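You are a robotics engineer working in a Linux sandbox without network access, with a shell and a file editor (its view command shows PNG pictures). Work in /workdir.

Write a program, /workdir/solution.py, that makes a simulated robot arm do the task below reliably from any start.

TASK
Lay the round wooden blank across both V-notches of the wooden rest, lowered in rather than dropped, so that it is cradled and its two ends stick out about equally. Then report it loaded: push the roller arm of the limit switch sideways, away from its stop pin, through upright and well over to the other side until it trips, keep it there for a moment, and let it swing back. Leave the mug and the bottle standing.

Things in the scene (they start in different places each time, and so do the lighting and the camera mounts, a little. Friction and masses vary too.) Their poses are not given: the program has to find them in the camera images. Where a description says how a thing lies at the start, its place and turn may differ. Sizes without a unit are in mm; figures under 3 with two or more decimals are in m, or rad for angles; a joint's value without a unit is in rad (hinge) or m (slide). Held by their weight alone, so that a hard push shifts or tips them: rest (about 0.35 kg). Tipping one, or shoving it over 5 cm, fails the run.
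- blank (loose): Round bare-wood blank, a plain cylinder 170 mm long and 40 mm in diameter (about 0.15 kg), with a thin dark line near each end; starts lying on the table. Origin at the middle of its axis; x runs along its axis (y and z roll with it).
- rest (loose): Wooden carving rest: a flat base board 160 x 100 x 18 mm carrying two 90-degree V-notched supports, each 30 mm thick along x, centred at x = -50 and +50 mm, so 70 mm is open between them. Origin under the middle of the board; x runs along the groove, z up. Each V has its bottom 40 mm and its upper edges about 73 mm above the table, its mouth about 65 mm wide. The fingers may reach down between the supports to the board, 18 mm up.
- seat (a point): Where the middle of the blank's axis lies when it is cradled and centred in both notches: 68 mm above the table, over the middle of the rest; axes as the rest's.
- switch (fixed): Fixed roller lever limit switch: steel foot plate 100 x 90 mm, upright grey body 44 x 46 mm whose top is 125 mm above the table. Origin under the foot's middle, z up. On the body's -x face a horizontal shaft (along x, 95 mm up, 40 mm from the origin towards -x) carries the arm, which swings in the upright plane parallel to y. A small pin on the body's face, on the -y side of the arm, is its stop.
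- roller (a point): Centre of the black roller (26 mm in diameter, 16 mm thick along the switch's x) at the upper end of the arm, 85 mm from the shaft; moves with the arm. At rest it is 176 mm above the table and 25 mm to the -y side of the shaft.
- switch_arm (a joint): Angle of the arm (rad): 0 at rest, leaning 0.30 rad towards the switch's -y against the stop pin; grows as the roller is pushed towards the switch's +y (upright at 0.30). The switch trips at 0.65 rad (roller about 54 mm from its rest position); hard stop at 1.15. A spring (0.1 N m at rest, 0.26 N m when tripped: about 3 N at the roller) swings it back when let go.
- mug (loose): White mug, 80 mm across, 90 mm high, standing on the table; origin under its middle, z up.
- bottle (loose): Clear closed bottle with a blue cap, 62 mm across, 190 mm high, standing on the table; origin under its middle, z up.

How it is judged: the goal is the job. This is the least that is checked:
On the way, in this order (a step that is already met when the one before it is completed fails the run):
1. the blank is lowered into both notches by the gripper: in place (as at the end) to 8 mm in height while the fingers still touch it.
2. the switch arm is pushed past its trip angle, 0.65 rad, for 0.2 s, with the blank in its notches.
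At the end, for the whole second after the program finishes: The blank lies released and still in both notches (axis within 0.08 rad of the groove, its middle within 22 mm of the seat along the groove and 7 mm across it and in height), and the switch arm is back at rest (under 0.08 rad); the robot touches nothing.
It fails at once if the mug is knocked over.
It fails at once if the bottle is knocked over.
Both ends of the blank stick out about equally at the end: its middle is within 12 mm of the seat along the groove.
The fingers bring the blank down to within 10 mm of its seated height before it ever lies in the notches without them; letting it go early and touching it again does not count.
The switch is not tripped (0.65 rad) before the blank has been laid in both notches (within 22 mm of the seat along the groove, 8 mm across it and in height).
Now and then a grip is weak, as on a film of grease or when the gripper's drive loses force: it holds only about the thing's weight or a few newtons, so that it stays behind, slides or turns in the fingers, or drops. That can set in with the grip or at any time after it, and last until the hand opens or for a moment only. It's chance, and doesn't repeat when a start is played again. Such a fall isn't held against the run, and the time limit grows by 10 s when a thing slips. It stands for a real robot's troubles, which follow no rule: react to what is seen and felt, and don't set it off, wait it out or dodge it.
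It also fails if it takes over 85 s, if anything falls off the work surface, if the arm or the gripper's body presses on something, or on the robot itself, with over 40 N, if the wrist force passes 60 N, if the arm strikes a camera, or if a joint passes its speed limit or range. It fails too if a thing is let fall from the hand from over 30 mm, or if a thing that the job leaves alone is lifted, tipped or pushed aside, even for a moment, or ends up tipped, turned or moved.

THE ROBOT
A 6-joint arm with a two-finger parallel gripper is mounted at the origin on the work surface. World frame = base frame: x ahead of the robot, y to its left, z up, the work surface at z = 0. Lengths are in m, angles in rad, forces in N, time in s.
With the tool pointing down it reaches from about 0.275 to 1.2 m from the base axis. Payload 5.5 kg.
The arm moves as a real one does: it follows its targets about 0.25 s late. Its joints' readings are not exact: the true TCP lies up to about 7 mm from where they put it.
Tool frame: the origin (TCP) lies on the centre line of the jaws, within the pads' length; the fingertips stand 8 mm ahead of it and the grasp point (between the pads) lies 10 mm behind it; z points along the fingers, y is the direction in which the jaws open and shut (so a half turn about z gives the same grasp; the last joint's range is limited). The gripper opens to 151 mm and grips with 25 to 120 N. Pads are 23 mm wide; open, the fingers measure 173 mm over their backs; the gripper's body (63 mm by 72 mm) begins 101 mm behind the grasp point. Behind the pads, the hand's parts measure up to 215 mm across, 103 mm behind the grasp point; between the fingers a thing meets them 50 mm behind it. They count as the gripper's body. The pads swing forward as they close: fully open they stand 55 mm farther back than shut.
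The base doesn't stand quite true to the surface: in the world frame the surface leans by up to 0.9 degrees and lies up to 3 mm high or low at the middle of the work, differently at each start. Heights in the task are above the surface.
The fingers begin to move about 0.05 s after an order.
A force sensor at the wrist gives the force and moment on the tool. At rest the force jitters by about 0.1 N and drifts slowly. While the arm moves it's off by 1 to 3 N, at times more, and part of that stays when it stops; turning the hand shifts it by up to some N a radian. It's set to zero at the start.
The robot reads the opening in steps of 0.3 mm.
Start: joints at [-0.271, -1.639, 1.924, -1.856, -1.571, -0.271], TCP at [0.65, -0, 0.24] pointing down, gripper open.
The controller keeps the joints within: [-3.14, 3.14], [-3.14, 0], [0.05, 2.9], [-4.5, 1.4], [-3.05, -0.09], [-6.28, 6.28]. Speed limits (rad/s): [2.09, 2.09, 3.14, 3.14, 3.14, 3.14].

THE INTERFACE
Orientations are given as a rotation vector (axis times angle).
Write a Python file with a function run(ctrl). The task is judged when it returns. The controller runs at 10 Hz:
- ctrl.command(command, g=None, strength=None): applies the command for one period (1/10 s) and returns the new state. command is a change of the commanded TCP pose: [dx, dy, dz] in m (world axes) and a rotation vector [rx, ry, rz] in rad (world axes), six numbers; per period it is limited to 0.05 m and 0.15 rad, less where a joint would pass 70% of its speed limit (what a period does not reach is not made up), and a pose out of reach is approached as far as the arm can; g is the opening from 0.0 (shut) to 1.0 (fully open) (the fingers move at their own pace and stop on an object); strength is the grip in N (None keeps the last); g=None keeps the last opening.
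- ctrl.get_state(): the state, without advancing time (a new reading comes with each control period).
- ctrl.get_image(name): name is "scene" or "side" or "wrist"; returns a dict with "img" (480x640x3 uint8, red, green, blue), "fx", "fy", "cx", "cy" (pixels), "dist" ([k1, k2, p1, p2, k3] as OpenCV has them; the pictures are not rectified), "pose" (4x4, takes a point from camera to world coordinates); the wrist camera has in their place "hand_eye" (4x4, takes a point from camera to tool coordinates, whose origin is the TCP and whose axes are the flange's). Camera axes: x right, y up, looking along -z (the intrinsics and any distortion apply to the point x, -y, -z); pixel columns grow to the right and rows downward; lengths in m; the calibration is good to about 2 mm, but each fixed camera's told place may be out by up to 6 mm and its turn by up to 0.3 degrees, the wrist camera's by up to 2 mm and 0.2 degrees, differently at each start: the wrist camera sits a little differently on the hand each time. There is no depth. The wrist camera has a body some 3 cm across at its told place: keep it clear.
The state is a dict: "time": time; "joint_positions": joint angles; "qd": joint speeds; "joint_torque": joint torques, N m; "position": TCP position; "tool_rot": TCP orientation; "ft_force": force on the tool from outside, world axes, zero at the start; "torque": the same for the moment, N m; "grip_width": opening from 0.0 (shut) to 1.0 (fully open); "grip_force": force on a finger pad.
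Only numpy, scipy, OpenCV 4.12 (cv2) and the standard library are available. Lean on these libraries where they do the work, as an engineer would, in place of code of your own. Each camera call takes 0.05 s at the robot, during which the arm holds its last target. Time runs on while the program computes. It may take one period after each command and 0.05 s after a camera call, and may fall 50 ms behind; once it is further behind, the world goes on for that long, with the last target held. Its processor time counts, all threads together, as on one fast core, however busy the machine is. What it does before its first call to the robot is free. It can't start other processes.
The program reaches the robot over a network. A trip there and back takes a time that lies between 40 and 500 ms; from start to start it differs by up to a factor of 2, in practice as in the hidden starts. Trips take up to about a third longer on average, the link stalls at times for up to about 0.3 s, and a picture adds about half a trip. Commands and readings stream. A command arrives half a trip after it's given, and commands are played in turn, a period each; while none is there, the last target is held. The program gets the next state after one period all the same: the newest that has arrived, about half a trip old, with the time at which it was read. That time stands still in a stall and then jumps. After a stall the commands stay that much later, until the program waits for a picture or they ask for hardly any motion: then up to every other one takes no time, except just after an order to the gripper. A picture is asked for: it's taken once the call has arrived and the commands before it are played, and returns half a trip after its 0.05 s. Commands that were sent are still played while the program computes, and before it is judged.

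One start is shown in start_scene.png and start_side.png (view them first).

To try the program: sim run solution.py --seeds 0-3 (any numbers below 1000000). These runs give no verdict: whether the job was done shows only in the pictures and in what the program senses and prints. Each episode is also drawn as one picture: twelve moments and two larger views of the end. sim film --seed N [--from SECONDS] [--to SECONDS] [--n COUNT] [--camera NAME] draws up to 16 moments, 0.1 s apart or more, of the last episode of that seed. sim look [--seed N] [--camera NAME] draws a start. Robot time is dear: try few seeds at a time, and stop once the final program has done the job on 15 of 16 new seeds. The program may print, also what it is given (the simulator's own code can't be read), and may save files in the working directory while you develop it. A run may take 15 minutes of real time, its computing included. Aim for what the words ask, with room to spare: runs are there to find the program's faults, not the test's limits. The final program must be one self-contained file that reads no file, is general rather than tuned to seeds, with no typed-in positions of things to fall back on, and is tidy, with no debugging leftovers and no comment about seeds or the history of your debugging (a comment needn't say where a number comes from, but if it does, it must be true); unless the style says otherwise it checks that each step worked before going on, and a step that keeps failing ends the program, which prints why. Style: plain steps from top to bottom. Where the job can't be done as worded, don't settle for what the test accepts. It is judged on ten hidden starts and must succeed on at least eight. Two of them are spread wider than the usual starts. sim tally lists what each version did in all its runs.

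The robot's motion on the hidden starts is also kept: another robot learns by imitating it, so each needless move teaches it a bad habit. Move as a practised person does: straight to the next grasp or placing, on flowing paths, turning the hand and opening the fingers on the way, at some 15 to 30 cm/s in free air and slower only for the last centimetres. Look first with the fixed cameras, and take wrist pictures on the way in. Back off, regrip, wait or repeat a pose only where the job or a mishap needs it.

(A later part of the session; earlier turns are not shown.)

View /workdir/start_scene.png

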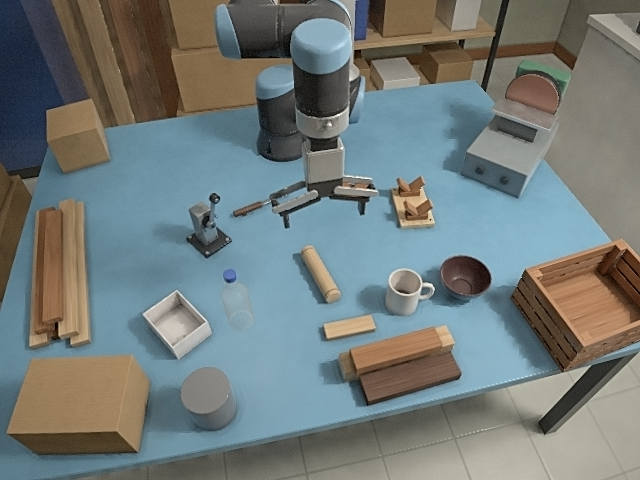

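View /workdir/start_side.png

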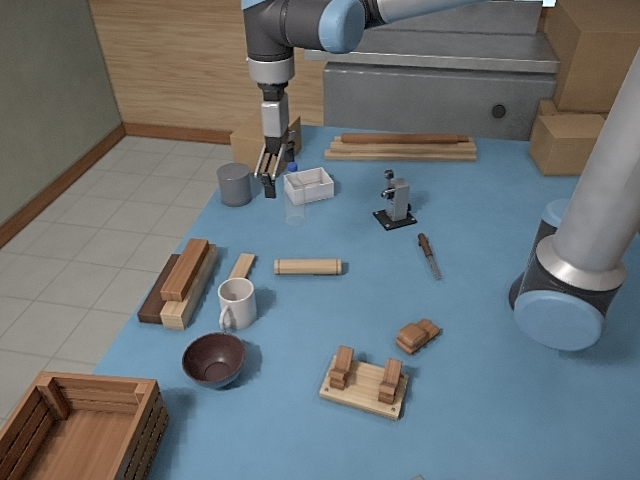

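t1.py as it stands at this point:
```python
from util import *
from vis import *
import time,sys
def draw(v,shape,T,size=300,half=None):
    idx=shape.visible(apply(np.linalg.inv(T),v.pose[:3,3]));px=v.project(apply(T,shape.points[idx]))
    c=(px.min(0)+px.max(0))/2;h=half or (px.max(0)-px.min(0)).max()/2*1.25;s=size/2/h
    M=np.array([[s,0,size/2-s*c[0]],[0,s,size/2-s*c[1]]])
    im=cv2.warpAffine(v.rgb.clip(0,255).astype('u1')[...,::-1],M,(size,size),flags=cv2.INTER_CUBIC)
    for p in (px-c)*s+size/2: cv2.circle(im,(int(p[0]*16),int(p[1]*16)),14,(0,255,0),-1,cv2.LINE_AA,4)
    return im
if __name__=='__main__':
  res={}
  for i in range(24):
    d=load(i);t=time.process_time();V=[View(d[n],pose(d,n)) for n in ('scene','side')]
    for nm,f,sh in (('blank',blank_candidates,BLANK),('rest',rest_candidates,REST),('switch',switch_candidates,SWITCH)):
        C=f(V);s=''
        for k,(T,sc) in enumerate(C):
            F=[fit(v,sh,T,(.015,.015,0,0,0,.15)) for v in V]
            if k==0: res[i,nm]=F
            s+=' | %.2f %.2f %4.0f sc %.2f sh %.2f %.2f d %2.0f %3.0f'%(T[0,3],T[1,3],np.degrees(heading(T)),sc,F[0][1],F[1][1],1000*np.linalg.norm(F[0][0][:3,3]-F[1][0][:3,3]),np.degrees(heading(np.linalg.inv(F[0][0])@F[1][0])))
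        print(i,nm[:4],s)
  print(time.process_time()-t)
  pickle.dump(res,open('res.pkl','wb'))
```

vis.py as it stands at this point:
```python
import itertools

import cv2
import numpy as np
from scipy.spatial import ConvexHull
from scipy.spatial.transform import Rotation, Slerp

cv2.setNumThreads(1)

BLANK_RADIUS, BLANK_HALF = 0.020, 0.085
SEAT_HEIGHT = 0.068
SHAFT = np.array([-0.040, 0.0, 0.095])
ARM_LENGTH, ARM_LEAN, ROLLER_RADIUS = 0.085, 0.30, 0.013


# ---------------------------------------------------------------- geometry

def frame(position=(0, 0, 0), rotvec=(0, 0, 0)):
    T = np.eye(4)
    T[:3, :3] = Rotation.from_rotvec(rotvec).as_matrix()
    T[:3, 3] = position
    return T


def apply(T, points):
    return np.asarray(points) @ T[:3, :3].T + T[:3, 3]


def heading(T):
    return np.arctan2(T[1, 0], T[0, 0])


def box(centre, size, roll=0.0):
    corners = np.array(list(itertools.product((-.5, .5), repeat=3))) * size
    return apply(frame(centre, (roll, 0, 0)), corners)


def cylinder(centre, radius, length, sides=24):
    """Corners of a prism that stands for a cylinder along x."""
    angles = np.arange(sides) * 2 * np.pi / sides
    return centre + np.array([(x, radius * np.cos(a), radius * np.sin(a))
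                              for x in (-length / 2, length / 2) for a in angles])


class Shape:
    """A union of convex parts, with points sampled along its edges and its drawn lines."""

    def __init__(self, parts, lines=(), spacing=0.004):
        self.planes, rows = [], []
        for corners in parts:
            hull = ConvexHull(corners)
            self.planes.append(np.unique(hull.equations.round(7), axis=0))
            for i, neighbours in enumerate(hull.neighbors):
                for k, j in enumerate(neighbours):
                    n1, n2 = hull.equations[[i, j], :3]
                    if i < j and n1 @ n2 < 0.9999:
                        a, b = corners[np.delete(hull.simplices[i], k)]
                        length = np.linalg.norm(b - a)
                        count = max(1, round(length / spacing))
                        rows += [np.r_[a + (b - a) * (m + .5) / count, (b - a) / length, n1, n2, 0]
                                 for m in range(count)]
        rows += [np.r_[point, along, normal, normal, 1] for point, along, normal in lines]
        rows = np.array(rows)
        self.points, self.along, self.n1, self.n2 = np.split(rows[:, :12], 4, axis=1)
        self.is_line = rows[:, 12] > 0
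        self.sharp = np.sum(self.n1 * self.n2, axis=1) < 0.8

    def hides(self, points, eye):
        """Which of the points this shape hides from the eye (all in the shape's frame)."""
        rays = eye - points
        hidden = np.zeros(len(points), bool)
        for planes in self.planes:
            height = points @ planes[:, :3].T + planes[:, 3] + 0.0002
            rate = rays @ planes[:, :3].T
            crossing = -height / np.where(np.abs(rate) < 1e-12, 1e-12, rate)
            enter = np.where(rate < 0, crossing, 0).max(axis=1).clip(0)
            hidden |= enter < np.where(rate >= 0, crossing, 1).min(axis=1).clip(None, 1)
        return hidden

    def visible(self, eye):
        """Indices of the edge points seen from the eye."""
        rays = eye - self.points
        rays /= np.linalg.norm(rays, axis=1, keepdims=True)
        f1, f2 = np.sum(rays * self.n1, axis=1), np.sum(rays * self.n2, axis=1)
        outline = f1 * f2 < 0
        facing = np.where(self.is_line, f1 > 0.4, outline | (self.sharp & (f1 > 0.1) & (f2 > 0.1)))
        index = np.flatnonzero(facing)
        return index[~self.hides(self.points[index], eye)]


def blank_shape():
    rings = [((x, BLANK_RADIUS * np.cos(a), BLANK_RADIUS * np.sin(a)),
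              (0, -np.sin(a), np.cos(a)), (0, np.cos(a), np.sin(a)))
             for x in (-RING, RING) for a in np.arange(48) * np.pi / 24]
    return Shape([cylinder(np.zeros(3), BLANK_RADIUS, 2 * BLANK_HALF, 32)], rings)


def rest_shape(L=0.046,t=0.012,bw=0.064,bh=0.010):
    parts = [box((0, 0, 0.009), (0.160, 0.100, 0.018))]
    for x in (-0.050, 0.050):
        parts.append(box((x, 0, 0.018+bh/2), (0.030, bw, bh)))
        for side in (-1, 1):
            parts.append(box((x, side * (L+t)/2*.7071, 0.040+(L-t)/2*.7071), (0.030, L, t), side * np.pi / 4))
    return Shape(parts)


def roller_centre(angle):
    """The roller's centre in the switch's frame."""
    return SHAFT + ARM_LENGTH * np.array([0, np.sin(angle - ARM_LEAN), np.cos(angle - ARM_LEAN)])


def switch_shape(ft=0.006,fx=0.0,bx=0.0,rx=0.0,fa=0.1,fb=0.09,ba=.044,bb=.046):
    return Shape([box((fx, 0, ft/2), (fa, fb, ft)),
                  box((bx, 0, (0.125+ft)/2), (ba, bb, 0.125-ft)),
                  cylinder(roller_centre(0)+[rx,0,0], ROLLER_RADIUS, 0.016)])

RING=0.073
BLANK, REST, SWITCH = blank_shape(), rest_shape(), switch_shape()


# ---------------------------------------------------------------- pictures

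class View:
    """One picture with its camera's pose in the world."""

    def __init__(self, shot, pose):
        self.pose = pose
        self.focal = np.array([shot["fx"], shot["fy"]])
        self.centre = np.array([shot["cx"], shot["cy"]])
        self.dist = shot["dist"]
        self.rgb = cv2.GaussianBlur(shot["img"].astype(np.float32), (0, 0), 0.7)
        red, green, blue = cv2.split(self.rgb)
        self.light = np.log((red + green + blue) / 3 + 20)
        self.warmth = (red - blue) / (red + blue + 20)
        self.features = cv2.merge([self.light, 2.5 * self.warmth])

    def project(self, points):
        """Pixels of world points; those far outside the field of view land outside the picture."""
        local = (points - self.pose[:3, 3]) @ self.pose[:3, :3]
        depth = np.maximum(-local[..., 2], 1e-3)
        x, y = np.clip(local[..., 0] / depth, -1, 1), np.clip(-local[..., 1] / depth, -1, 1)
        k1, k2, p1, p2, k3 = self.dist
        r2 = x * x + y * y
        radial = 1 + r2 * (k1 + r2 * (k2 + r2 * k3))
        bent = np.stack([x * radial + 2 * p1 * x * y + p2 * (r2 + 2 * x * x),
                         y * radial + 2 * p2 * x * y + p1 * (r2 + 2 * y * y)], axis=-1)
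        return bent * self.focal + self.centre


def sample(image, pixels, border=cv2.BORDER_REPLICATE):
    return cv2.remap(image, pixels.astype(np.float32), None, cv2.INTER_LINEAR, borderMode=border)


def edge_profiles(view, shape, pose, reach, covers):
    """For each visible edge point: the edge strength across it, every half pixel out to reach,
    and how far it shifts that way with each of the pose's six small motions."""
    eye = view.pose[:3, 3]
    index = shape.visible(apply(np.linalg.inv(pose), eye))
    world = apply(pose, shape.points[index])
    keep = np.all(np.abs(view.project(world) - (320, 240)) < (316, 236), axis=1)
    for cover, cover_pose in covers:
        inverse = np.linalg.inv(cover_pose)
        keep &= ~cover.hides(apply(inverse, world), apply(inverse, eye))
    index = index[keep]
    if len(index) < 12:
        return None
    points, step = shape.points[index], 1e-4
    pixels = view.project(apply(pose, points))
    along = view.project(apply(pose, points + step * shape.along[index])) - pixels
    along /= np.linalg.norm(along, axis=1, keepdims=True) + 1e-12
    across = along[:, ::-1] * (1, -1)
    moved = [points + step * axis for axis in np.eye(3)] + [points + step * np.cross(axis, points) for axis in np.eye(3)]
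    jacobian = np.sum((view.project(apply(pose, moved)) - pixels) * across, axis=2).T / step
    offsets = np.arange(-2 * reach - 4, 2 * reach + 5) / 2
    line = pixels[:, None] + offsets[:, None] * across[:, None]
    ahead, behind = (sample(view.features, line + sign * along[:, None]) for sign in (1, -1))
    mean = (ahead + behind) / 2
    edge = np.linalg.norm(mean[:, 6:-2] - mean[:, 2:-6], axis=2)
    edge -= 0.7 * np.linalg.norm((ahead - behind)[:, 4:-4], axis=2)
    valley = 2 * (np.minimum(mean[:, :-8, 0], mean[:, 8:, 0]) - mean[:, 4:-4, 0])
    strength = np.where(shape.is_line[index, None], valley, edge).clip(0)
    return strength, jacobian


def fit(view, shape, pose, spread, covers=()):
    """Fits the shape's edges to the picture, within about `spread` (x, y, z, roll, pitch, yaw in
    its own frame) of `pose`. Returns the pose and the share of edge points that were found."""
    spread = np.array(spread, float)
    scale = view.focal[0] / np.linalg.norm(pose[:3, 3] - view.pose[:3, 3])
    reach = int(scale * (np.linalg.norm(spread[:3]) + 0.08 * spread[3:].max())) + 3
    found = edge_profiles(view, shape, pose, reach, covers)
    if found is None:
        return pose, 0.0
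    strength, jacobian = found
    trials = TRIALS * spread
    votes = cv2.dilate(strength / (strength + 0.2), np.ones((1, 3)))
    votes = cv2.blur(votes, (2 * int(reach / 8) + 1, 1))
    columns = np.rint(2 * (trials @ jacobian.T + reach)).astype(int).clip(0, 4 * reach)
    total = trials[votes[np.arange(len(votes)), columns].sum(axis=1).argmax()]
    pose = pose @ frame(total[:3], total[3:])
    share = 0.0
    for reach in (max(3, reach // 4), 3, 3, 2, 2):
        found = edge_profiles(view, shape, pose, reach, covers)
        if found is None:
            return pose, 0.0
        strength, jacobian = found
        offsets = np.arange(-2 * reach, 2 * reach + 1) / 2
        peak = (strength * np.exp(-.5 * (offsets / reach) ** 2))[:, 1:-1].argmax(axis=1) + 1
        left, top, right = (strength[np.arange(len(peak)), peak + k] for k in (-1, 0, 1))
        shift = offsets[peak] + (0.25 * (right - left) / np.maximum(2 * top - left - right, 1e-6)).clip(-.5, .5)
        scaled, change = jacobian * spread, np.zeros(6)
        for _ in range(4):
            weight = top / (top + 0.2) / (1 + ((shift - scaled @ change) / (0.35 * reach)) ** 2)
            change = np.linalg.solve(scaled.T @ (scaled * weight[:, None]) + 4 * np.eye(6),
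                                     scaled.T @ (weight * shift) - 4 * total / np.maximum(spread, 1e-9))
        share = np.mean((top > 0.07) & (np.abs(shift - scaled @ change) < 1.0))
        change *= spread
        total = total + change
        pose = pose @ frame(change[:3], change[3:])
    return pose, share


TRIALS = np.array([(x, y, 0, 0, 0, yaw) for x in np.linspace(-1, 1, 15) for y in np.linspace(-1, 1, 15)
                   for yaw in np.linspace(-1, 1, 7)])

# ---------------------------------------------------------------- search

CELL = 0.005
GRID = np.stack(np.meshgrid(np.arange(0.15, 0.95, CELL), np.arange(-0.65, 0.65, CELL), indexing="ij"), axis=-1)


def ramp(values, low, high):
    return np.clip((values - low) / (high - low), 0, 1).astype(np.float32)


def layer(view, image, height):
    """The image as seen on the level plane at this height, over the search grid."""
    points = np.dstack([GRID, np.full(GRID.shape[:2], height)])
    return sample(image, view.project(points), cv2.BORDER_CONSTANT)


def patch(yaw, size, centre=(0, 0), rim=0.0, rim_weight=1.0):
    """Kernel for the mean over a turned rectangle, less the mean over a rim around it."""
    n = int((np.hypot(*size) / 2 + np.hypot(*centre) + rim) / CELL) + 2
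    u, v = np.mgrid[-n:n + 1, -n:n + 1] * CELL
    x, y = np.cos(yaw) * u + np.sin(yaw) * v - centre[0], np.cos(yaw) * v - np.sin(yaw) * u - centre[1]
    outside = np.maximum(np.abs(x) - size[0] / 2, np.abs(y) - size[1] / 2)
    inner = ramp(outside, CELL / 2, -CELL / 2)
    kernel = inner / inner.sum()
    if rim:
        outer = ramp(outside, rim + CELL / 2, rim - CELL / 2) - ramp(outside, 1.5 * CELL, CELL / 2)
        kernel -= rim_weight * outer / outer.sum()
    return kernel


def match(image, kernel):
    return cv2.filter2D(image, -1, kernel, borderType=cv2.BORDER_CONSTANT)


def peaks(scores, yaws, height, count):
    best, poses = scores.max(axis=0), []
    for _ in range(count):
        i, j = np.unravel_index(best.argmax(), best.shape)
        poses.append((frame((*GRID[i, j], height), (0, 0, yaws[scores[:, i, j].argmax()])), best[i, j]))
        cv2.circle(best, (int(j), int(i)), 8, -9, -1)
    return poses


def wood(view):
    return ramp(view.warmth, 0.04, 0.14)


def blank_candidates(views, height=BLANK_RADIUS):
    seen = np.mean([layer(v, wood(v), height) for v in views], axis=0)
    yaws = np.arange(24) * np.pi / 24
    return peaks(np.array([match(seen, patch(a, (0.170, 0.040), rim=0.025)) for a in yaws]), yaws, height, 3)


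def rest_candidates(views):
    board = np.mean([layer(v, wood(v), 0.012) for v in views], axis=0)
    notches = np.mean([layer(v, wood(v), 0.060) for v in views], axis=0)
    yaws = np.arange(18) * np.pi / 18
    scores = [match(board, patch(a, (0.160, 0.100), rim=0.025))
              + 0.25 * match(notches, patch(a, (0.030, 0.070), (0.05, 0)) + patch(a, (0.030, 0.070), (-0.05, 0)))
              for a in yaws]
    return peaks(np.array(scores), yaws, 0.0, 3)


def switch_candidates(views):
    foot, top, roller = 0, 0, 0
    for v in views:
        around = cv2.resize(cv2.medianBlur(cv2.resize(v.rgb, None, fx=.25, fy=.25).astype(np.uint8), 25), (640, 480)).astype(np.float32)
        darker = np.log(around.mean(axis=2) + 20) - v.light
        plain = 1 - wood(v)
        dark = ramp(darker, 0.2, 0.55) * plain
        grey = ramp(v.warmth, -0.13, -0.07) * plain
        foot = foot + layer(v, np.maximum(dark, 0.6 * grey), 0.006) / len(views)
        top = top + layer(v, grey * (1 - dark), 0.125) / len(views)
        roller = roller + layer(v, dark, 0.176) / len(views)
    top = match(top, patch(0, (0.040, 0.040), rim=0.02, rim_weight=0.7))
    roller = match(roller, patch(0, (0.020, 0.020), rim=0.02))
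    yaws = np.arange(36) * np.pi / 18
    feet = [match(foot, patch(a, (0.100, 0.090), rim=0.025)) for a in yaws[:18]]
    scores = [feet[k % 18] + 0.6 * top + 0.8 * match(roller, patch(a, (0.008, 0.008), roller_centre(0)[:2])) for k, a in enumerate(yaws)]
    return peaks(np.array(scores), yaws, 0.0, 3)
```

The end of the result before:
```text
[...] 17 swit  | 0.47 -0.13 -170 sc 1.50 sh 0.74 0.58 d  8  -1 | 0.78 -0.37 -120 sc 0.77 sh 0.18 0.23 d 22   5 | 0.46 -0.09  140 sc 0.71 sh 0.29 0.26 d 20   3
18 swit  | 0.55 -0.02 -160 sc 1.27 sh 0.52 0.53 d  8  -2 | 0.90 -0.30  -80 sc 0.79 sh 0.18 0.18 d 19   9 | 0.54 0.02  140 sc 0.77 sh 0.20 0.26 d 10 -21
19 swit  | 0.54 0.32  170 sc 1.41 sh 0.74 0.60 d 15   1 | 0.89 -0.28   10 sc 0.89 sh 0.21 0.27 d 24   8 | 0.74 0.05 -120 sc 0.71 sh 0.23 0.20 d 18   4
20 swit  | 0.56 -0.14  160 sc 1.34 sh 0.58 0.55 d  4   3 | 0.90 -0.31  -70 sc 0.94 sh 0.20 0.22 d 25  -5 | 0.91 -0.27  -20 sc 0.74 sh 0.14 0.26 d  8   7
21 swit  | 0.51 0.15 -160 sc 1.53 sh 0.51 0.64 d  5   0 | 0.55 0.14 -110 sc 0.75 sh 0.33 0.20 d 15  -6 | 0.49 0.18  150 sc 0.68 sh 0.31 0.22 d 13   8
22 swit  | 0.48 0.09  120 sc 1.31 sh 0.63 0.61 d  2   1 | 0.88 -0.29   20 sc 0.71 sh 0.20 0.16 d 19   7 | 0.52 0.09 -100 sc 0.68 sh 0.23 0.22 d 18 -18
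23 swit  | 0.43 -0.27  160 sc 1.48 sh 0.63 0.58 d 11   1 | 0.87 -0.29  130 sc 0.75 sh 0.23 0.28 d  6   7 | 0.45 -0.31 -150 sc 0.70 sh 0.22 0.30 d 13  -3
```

```bash
cd /workdir; sed -i 's/kernel, borderType=cv2.BORDER_CONSTANT/kernel, borderType=cv2.BORDER_REPLICATE/; s/patch(a, (0.160, 0.100), rim=0.025))/patch(a, (0.160, 0.100), rim=0.025, rim_weight=1.5))/' vis.py
OMP_NUM_THREADS=1 python3 t1.py | sort -s -k2,2 | grep -v swit | cut -c1-100
cat > t2.py <<'E'
from t1 import *
import vis
res=pickle.load(open('res.pkl','rb'))
ims=[]
for i,nm,sh in [(3,'blank',BLANK),(5,'blank',BLANK),(1,'rest',REST),(2,'rest',REST),(7,'rest',REST),(13,'rest',REST),(6,'switch',SWITCH),(8,'switch',SWITCH),(18,'switch',SWITCH)]:
    d=load(i);v=View(d['wrist'],pose(d,'wrist'));T0=res[i,nm][0][0]
    T,s=fit(v,sh,T0,(.02,.02,.01,0,0,.06));print(i,nm,s,T[:3,3].round(4),T0[:3,3].round(4),res[i,nm][1][0][:3,3].round(4));ims.append(draw(v,sh,T,640))
cv2.imwrite('z.png',np.vstack([np.hstack(ims[i:i+3]) for i in (0,3,6)]))
E
python3 t2.py
```

View /workdir/z.png

```text
0.6212328179999993
0 blan  | 0.47 0.08   52 sc 0.91 sh 0.90 0.92 d  4   0 | 0.45 0.04   52 sc 0.64 sh 0.48 0.52 d 26   
1 blan  | 0.46 -0.16  135 sc 0.75 sh 0.76 0.93 d 10   0 | 0.73 -0.00   98 sc 0.63 sh 0.51 0.48 d 22 
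2 blan  | 0.52 0.25  135 sc 0.82 sh 0.88 0.93 d 10   0 | 0.77 0.03   82 sc 0.66 sh 0.45 0.39 d  6   
3 blan  | 0.60 -0.10    7 sc 0.86 sh 0.91 0.91 d  6  -2 | 0.56 -0.11    7 sc 0.60 sh 0.52 0.61 d 11 
4 blan  | 0.49 0.23  128 sc 0.78 sh 0.91 0.92 d 12  -1 | 0.51 0.19  128 sc 0.57 sh 0.55 0.56 d 13  -
5 blan  | 0.53 0.13  158 sc 0.81 sh 0.89 0.95 d  3   1 | 0.49 0.15  165 sc 0.60 sh 0.59 0.55 d 16   
6 blan  | 0.44 -0.27  165 sc 0.80 sh 0.88 0.89 d  5   0 | 0.39 -0.26  172 sc 0.62 sh 0.64 0.54 d 28 
7 blan  | 0.55 -0.24  150 sc 0.85 sh 0.94 0.88 d  7   0 | 0.52 -0.22  150 sc 0.66 sh 0.58 0.65 d  4 
8 blan  | 0.44 0.33   38 sc 0.84 sh 0.88 0.91 d 13  -0 | 0.48 0.36   38 sc 0.60 sh 0.54 0.45 d  8   
9 blan  | 0.47 -0.35   15 sc 0.74 sh 0.92 0.93 d 14   3 | 0.73 0.05  105 sc 0.61 sh 0.30 0.45 d  5  
10 blan  | 0.47 -0.27  150 sc 0.86 sh 0.93 0.86 d  5   1 | 0.50 -0.29  150 sc 0.62 sh 0.57 0.60 d 15
11 blan  | 0.55 0.35  128 sc 0.79 sh 0.93 0.96 d 10  -0 | 0.76 -0.04   90 sc 0.65 sh 0.31 0.43 d  5 
12 blan  | 0.59 -0.17  165 sc 0.84 sh 0.90 0.79 d  1   0 | 0.63 -0.18  165 sc 0.62 sh 0.55 0.33 d 18
13 blan  | 0.43 -0.23  165 sc 0.86 sh 0.87 0.92 d  5   2 | 0.39 -0.22  165 sc 0.59 sh 0.52 0.42 d 10
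14 blan  | 0.51 0.04   45 sc 0.70 sh 0.93 0.75 d  8  -0 | 0.86 -0.16   75 sc 0.61 sh 0.53 0.58 d  2 
15 blan  | 0.47 0.22  142 sc 0.81 sh 0.76 0.92 d  7  -0 | 0.50 0.19  135 sc 0.57 sh 0.47 0.52 d 11  
16 blan  | 0.52 0.13   30 sc 0.75 sh 0.94 0.91 d 15   0 | 0.70 0.00   75 sc 0.60 sh 0.52 0.44 d 14  
17 blan  | 0.41 0.22  158 sc 0.79 sh 0.74 0.88 d  9   1 | 0.72 0.01   98 sc 0.58 sh 0.31 0.47 d  4  
18 blan  | 0.53 0.37  135 sc 0.79 sh 0.89 0.94 d  6  -0 | 0.50 0.40  135 sc 0.57 sh 0.55 0.51 d  4  
19 blan  | 0.43 0.10  135 sc 0.81 sh 0.88 0.93 d 14  -1 | 0.60 0.15  105 sc 0.63 sh 0.41 0.50 d 12  
20 blan  | 0.38 0.28    7 sc 0.86 sh 0.85 0.99 d  4  -0 | 0.74 -0.02   90 sc 0.62 sh 0.41 0.49 d  4 
21 blan  | 0.57 -0.26  142 sc 0.91 sh 0.96 0.93 d  3   0 | 0.61 -0.29  142 sc 0.67 sh 0.59 0.64 d  2
22 blan  | 0.56 -0.26   22 sc 0.74 sh 0.86 0.74 d  7   0 | 0.52 -0.28   22 sc 0.54 sh 0.54 0.35 d 10
23 blan  | 0.50 0.39  158 sc 0.84 sh 0.83 0.96 d  5   0 | 0.46 0.41  158 sc 0.61 sh 0.50 0.44 d 12  
0 rest  | 0.39 -0.25  170 sc 1.16 sh 0.72 0.73 d  6   0 | 0.88 0.17   90 sc 0.83 sh 0.22 0.24 d 13  
1 rest  | 0.60 -0.06   20 sc 1.15 sh 0.68 0.73 d  7  -0 | 0.87 0.18   80 sc 0.70 sh 0.16 0.23 d  1  
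2 rest  | 0.59 -0.06  150 sc 1.14 sh 0.72 0.68 d  8  -0 | 0.88 0.18   80 sc 0.73 sh 0.16 0.25 d  6  
3 rest  | 0.56 -0.38  160 sc 1.15 sh 0.65 0.68 d  7  -0 | 0.58 -0.64    0 sc 0.69 sh 0.27 0.28 d 16 
4 rest  | 0.45 0.06  160 sc 1.14 sh 0.70 0.69 d 11  -0 | 0.88 0.17   90 sc 0.77 sh 0.15 0.23 d 14  -
5 rest  | 0.49 -0.23    0 sc 1.11 sh 0.76 0.72 d 11  -1 | 0.87 0.17   80 sc 0.70 sh 0.17 0.27 d  5  
6 rest  | 0.47 0.30  170 sc 1.19 sh 0.65 0.69 d  4   0 | 0.43 0.30  170 sc 0.73 sh 0.42 0.30 d 11   
7 rest  | 0.54 0.04   20 sc 1.17 sh 0.67 0.70 d  9  -0 | 0.88 0.17   80 sc 0.71 sh 0.11 0.31 d  8   
8 rest  | 0.50 -0.37  170 sc 0.93 sh 0.69 0.72 d 16   0 | 0.88 0.17   90 sc 0.73 sh 0.13 0.26 d 18  
9 rest  | 0.45 0.02   30 sc 1.11 sh 0.64 0.64 d 11   1 | 0.87 0.18   80 sc 0.73 sh 0.17 0.20 d 20  1
10 rest  | 0.54 0.04   20 sc 0.94 sh 0.62 0.64 d  5   0 | 0.88 0.18   90 sc 0.79 sh 0.20 0.24 d 12  
11 rest  | 0.52 -0.25  160 sc 1.07 sh 0.74 0.59 d  9  -0 | 0.88 0.17   80 sc 0.76 sh 0.16 0.23 d  6 
12 rest  | 0.47 0.09  150 sc 1.04 sh 0.66 0.64 d  8   0 | 0.88 0.17   80 sc 0.74 sh 0.19 0.28 d  6  
13 rest  | 0.57 0.05  150 sc 1.16 sh 0.74 0.68 d  3   1 | 0.53 0.07  150 sc 0.77 sh 0.46 0.25 d  4  
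14 rest  | 0.47 -0.40   10 sc 1.09 sh 0.66 0.68 d  8  -2 | 0.59 -0.65   10 sc 0.69 sh 0.31 0.41 d 14
15 rest  | 0.55 -0.13  170 sc 1.13 sh 0.70 0.68 d 15   0 | 0.88 0.17   80 sc 0.73 sh 0.12 0.30 d 15 
16 rest  | 0.41 -0.21   30 sc 1.01 sh 0.66 0.69 d 20   0 | 0.59 -0.65   10 sc 0.67 sh 0.31 0.37 d 28
17 rest  | 0.45 -0.45   10 sc 1.11 sh 0.79 0.78 d 10  -1 | 0.87 0.17   90 sc 0.70 sh 0.19 0.23 d 20 
18 rest  | 0.45 -0.35   10 sc 1.11 sh 0.71 0.82 d 12  -0 | 0.88 0.18   90 sc 0.74 sh 0.12 0.29 d  5 
19 rest  | 0.53 -0.28    0 sc 1.12 sh 0.78 0.77 d 11   0 | 0.59 -0.64    0 sc 0.72 sh 0.32 0.36 d  3
20 rest  | 0.53 -0.41   30 sc 1.03 sh 0.68 0.63 d 13  -0 | 0.88 0.17   80 sc 0.76 sh 0.16 0.29 d  6 
21 rest  | 0.47 0.41  150 sc 1.23 sh 0.72 0.65 d  3   1 | 0.43 0.43  150 sc 0.85 sh 0.43 0.21 d  6  
22 rest  | 0.41 0.33   20 sc 1.07 sh 0.70 0.71 d  3   1 | 0.88 0.17   90 sc 0.75 sh 0.15 0.23 d 11  
23 rest  | 0.48 0.05  160 sc 1.17 sh 0.61 0.71 d  6   0 | 0.52 0.04  160 sc 0.72 sh 0.33 0.30 d 11  
3 blank 0.9447852760736196 [ 0.6008 -0.1025  0.0251] [ 0.6022 -0.1011  0.02  ] [ 0.6004 -0.1065  0.02  ]
5 blank 0.6441717791411042 [0.5281 0.1313 0.0233] [0.5221 0.1315 0.02  ] [0.5247 0.1333 0.02  ]
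1 rest 0.7568134171907757 [ 0.603  -0.0693  0.0065] [ 0.5932 -0.065   0.    ] [ 0.5997 -0.0622  0.    ]
2 rest 0.7227926078028748 [ 0.579  -0.0779  0.0036] [ 0.5813 -0.0703  0.    ] [ 0.5872 -0.0647  0.    ]
7 rest 0.6024340770791075 [0.5368 0.0297 0.0044] [0.5312 0.035  0.    ] [0.5394 0.0314 0.    ]
13 rest 0.6875 [0.5677 0.0443 0.0035] [0.5661 0.0478 0.    ] [0.5629 0.0481 0.    ]
6 switch 0.3993808049535604 [0.5637 0.0135 0.0073] [0.561  0.0159 0.    ] [0.5638 0.0159 0.    ]
8 switch 0.5116279069767442 [ 0.6275 -0.0711  0.0121] [ 0.6371 -0.0725  0.    ] [ 0.6233 -0.0776  0.    ]
18 switch 0.5411764705882353 [ 0.5498 -0.0345  0.005 ] [ 0.5526 -0.0279  0.    ] [ 0.5479 -0.0217  0.    ]
```

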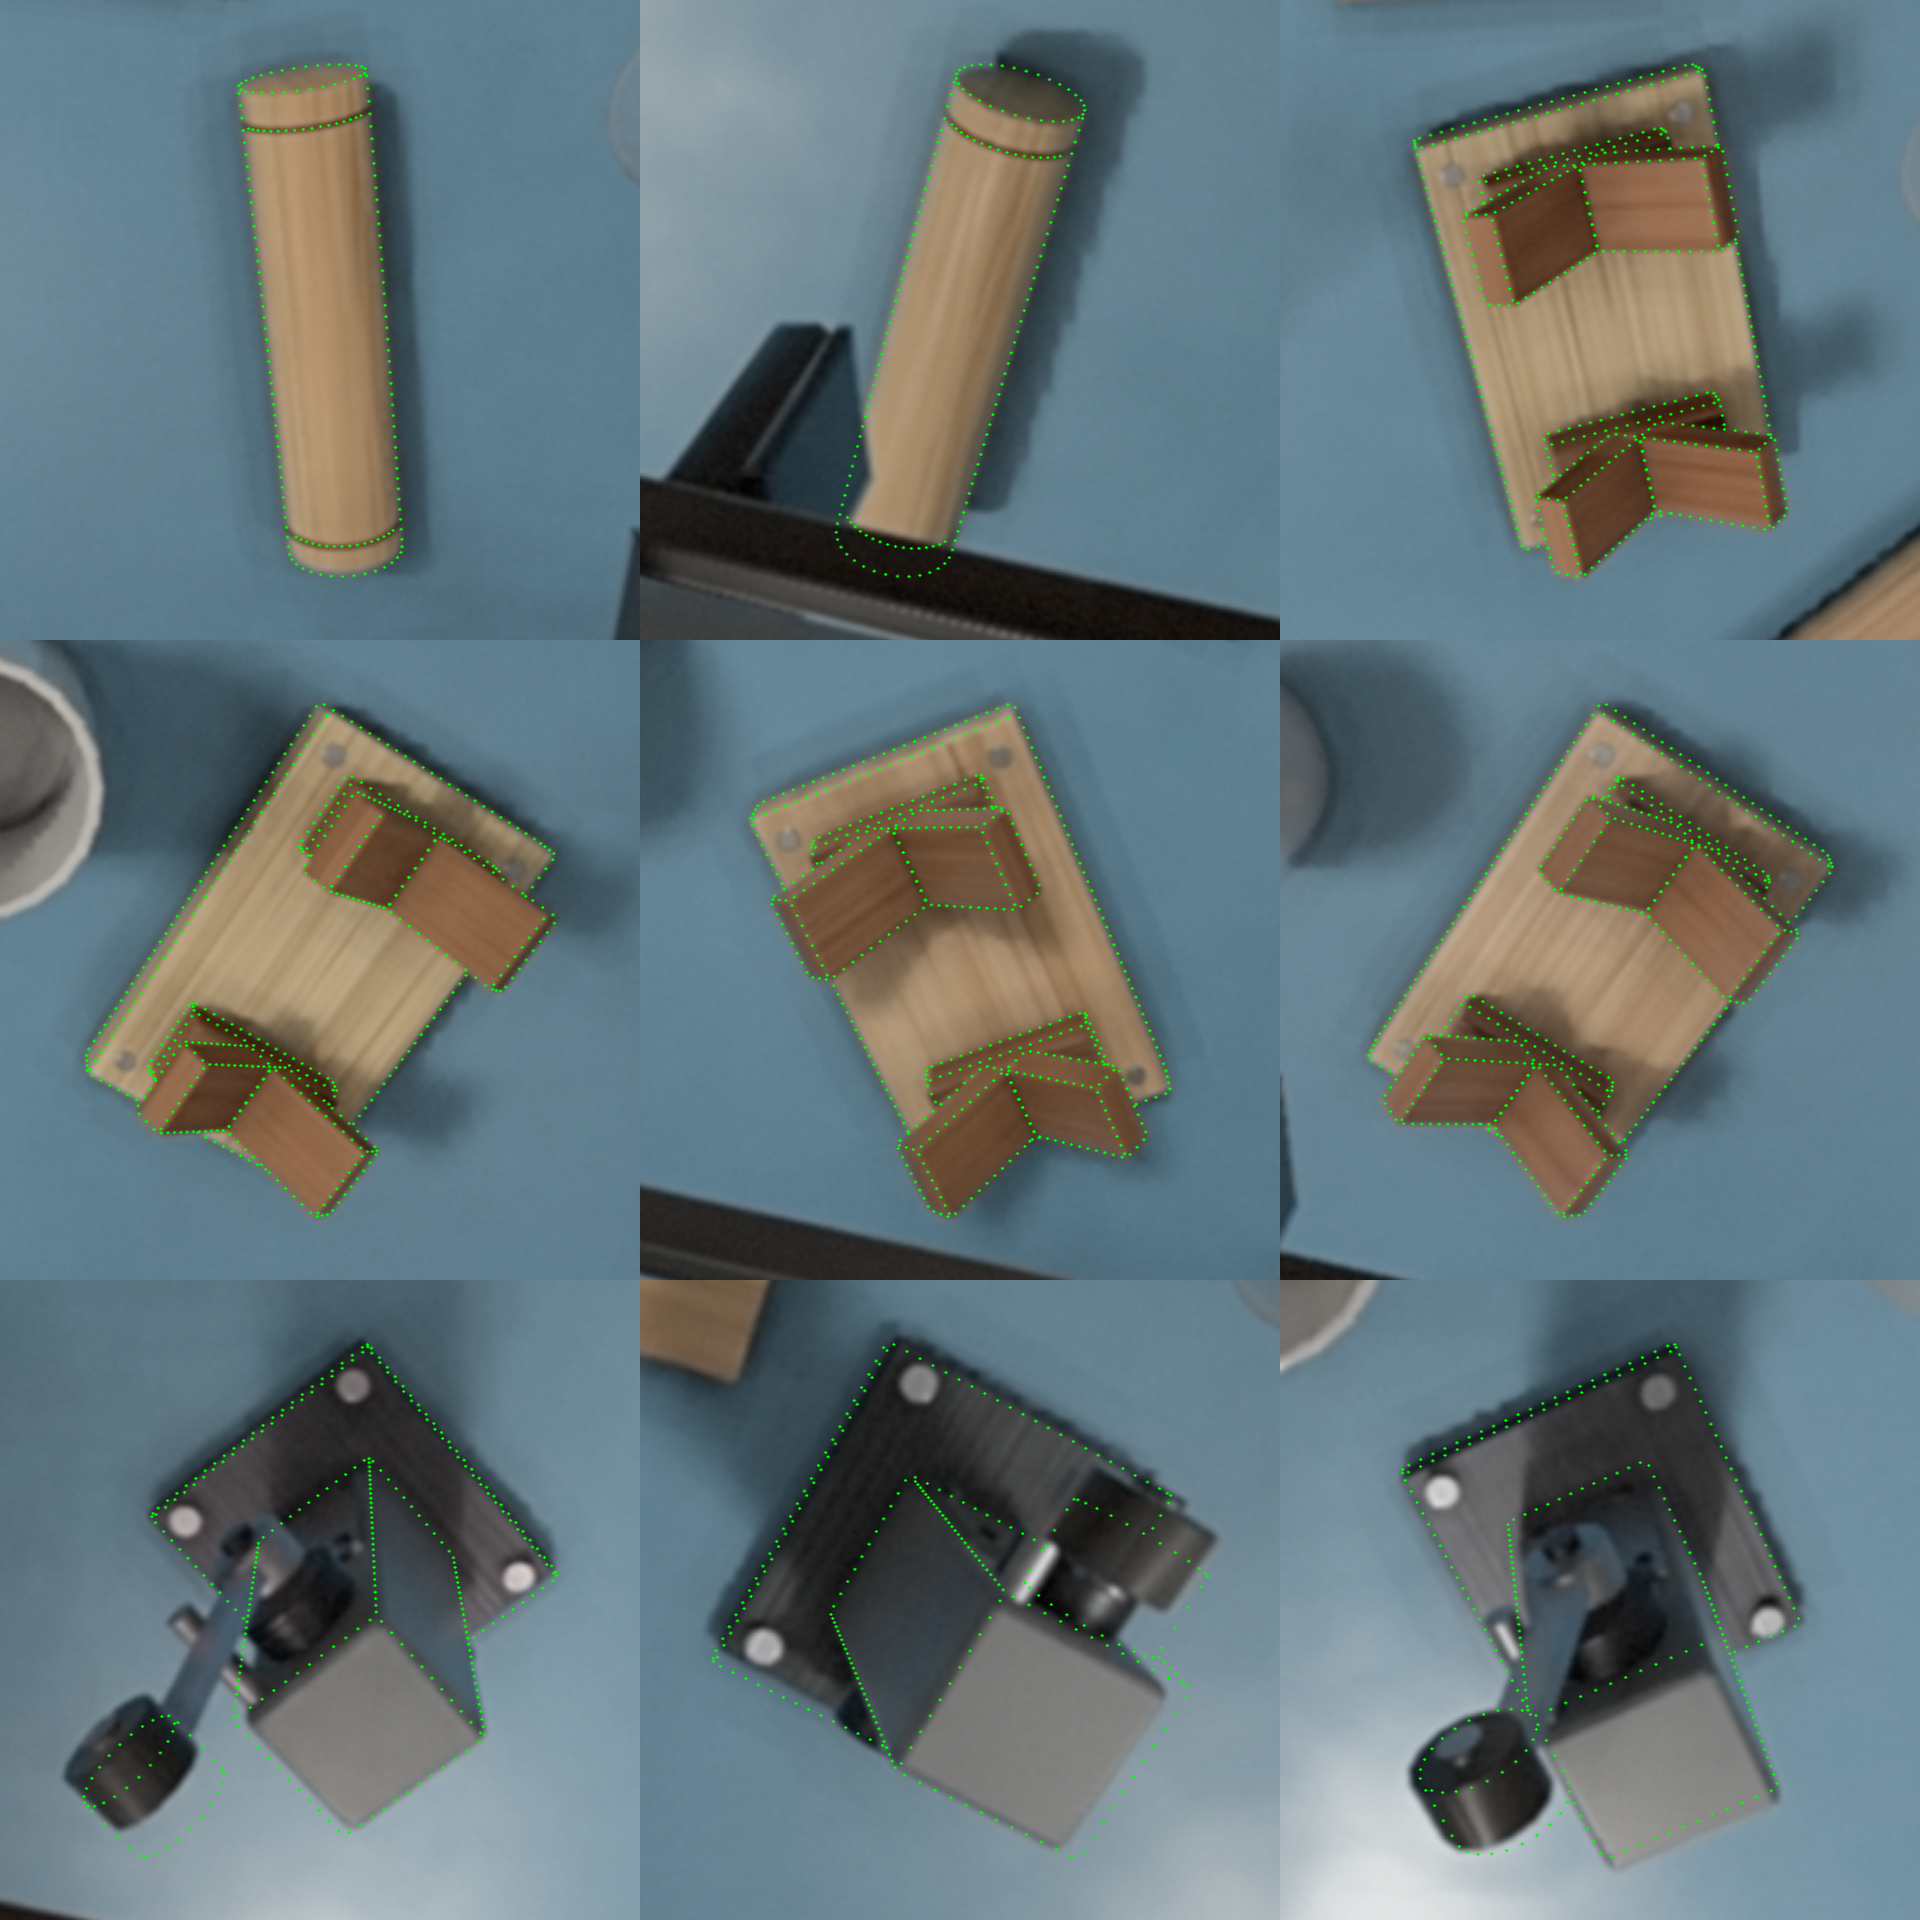

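```bash
cd /workdir; cat > t3.py <<'E'
from t1 import *
res=pickle.load(open('res.pkl','rb'))
def sw(ft,bx,rx,fa,fb,ba,bb,top): 
    return Shape([box((0, 0, ft/2), (fa, fb, ft)),box((bx, 0, (top+ft)/2), (ba, bb, top-ft)),cylinder(roller_centre(0)+[rx,0,0], ROLLER_RADIUS, 0.016)])
S=[]
for i in (6,8,18,15,20,21,11):
    d=load(i);S.append((View(d['wrist'],pose(d,'wrist')),res[i,'switch'][0][0],(.02,.02,.01,0,0,.06)))
for i in (0,3,5,7,13,19):
    d=load(i);S.append((View(d['side'],pose(d,'side')),res[i,'switch'][1][0],(.006,.006,.003,0,0,.06)))
def score(p):
    sh=sw(**p);return np.mean([fit(v,sh,T,sp)[1] for v,T,sp in S])
p=dict(ft=.006,bx=0,rx=0,fa=.1,fb=.09,ba=.044,bb=.046,top=.125);b=score(p)
for st in (.004,.002,.002,.001):
  for k in p:
    for s in (-1,1):
      while 1:
        q=dict(p);q[k]=round(q[k]+s*st,4);c=score(q) if q['ft']>.001 else 0
        if c<=b:break
        p,b=q,c
  print(p,b)
sh=sw(**p);ims=[draw(v,sh,fit(v,sh,T,sp)[0],480) for v,T,sp in S[:12]]
cv2.imwrite('z.png',np.vstack([np.hstack(ims[i:i+4]) for i in (0,4,8)]))
E
OMP_NUM_THREADS=1 python3 t3.py
```

View /workdir/z.png

```text
{'ft': 0.002, 'bx': 0.004, 'rx': -0.004, 'fa': 0.104, 'fb': 0.094, 'ba': 0.044, 'bb': 0.046, 'top': 0.121} 0.6365199623351709
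{'ft': 0.002, 'bx': 0.004, 'rx': -0.006, 'fa': 0.104, 'fb': 0.094, 'ba': 0.044, 'bb': 0.046, 'top': 0.123} 0.6583840050762496
{'ft': 0.002, 'bx': 0.004, 'rx': -0.006, 'fa': 0.104, 'fb': 0.094, 'ba': 0.044, 'bb': 0.046, 'top': 0.123} 0.6583840050762496
{'ft': 0.002, 'bx': 0.004, 'rx': -0.006, 'fa': 0.104, 'fb': 0.093, 'ba': 0.044, 'bb': 0.046, 'top': 0.123} 0.6585546248490444
```

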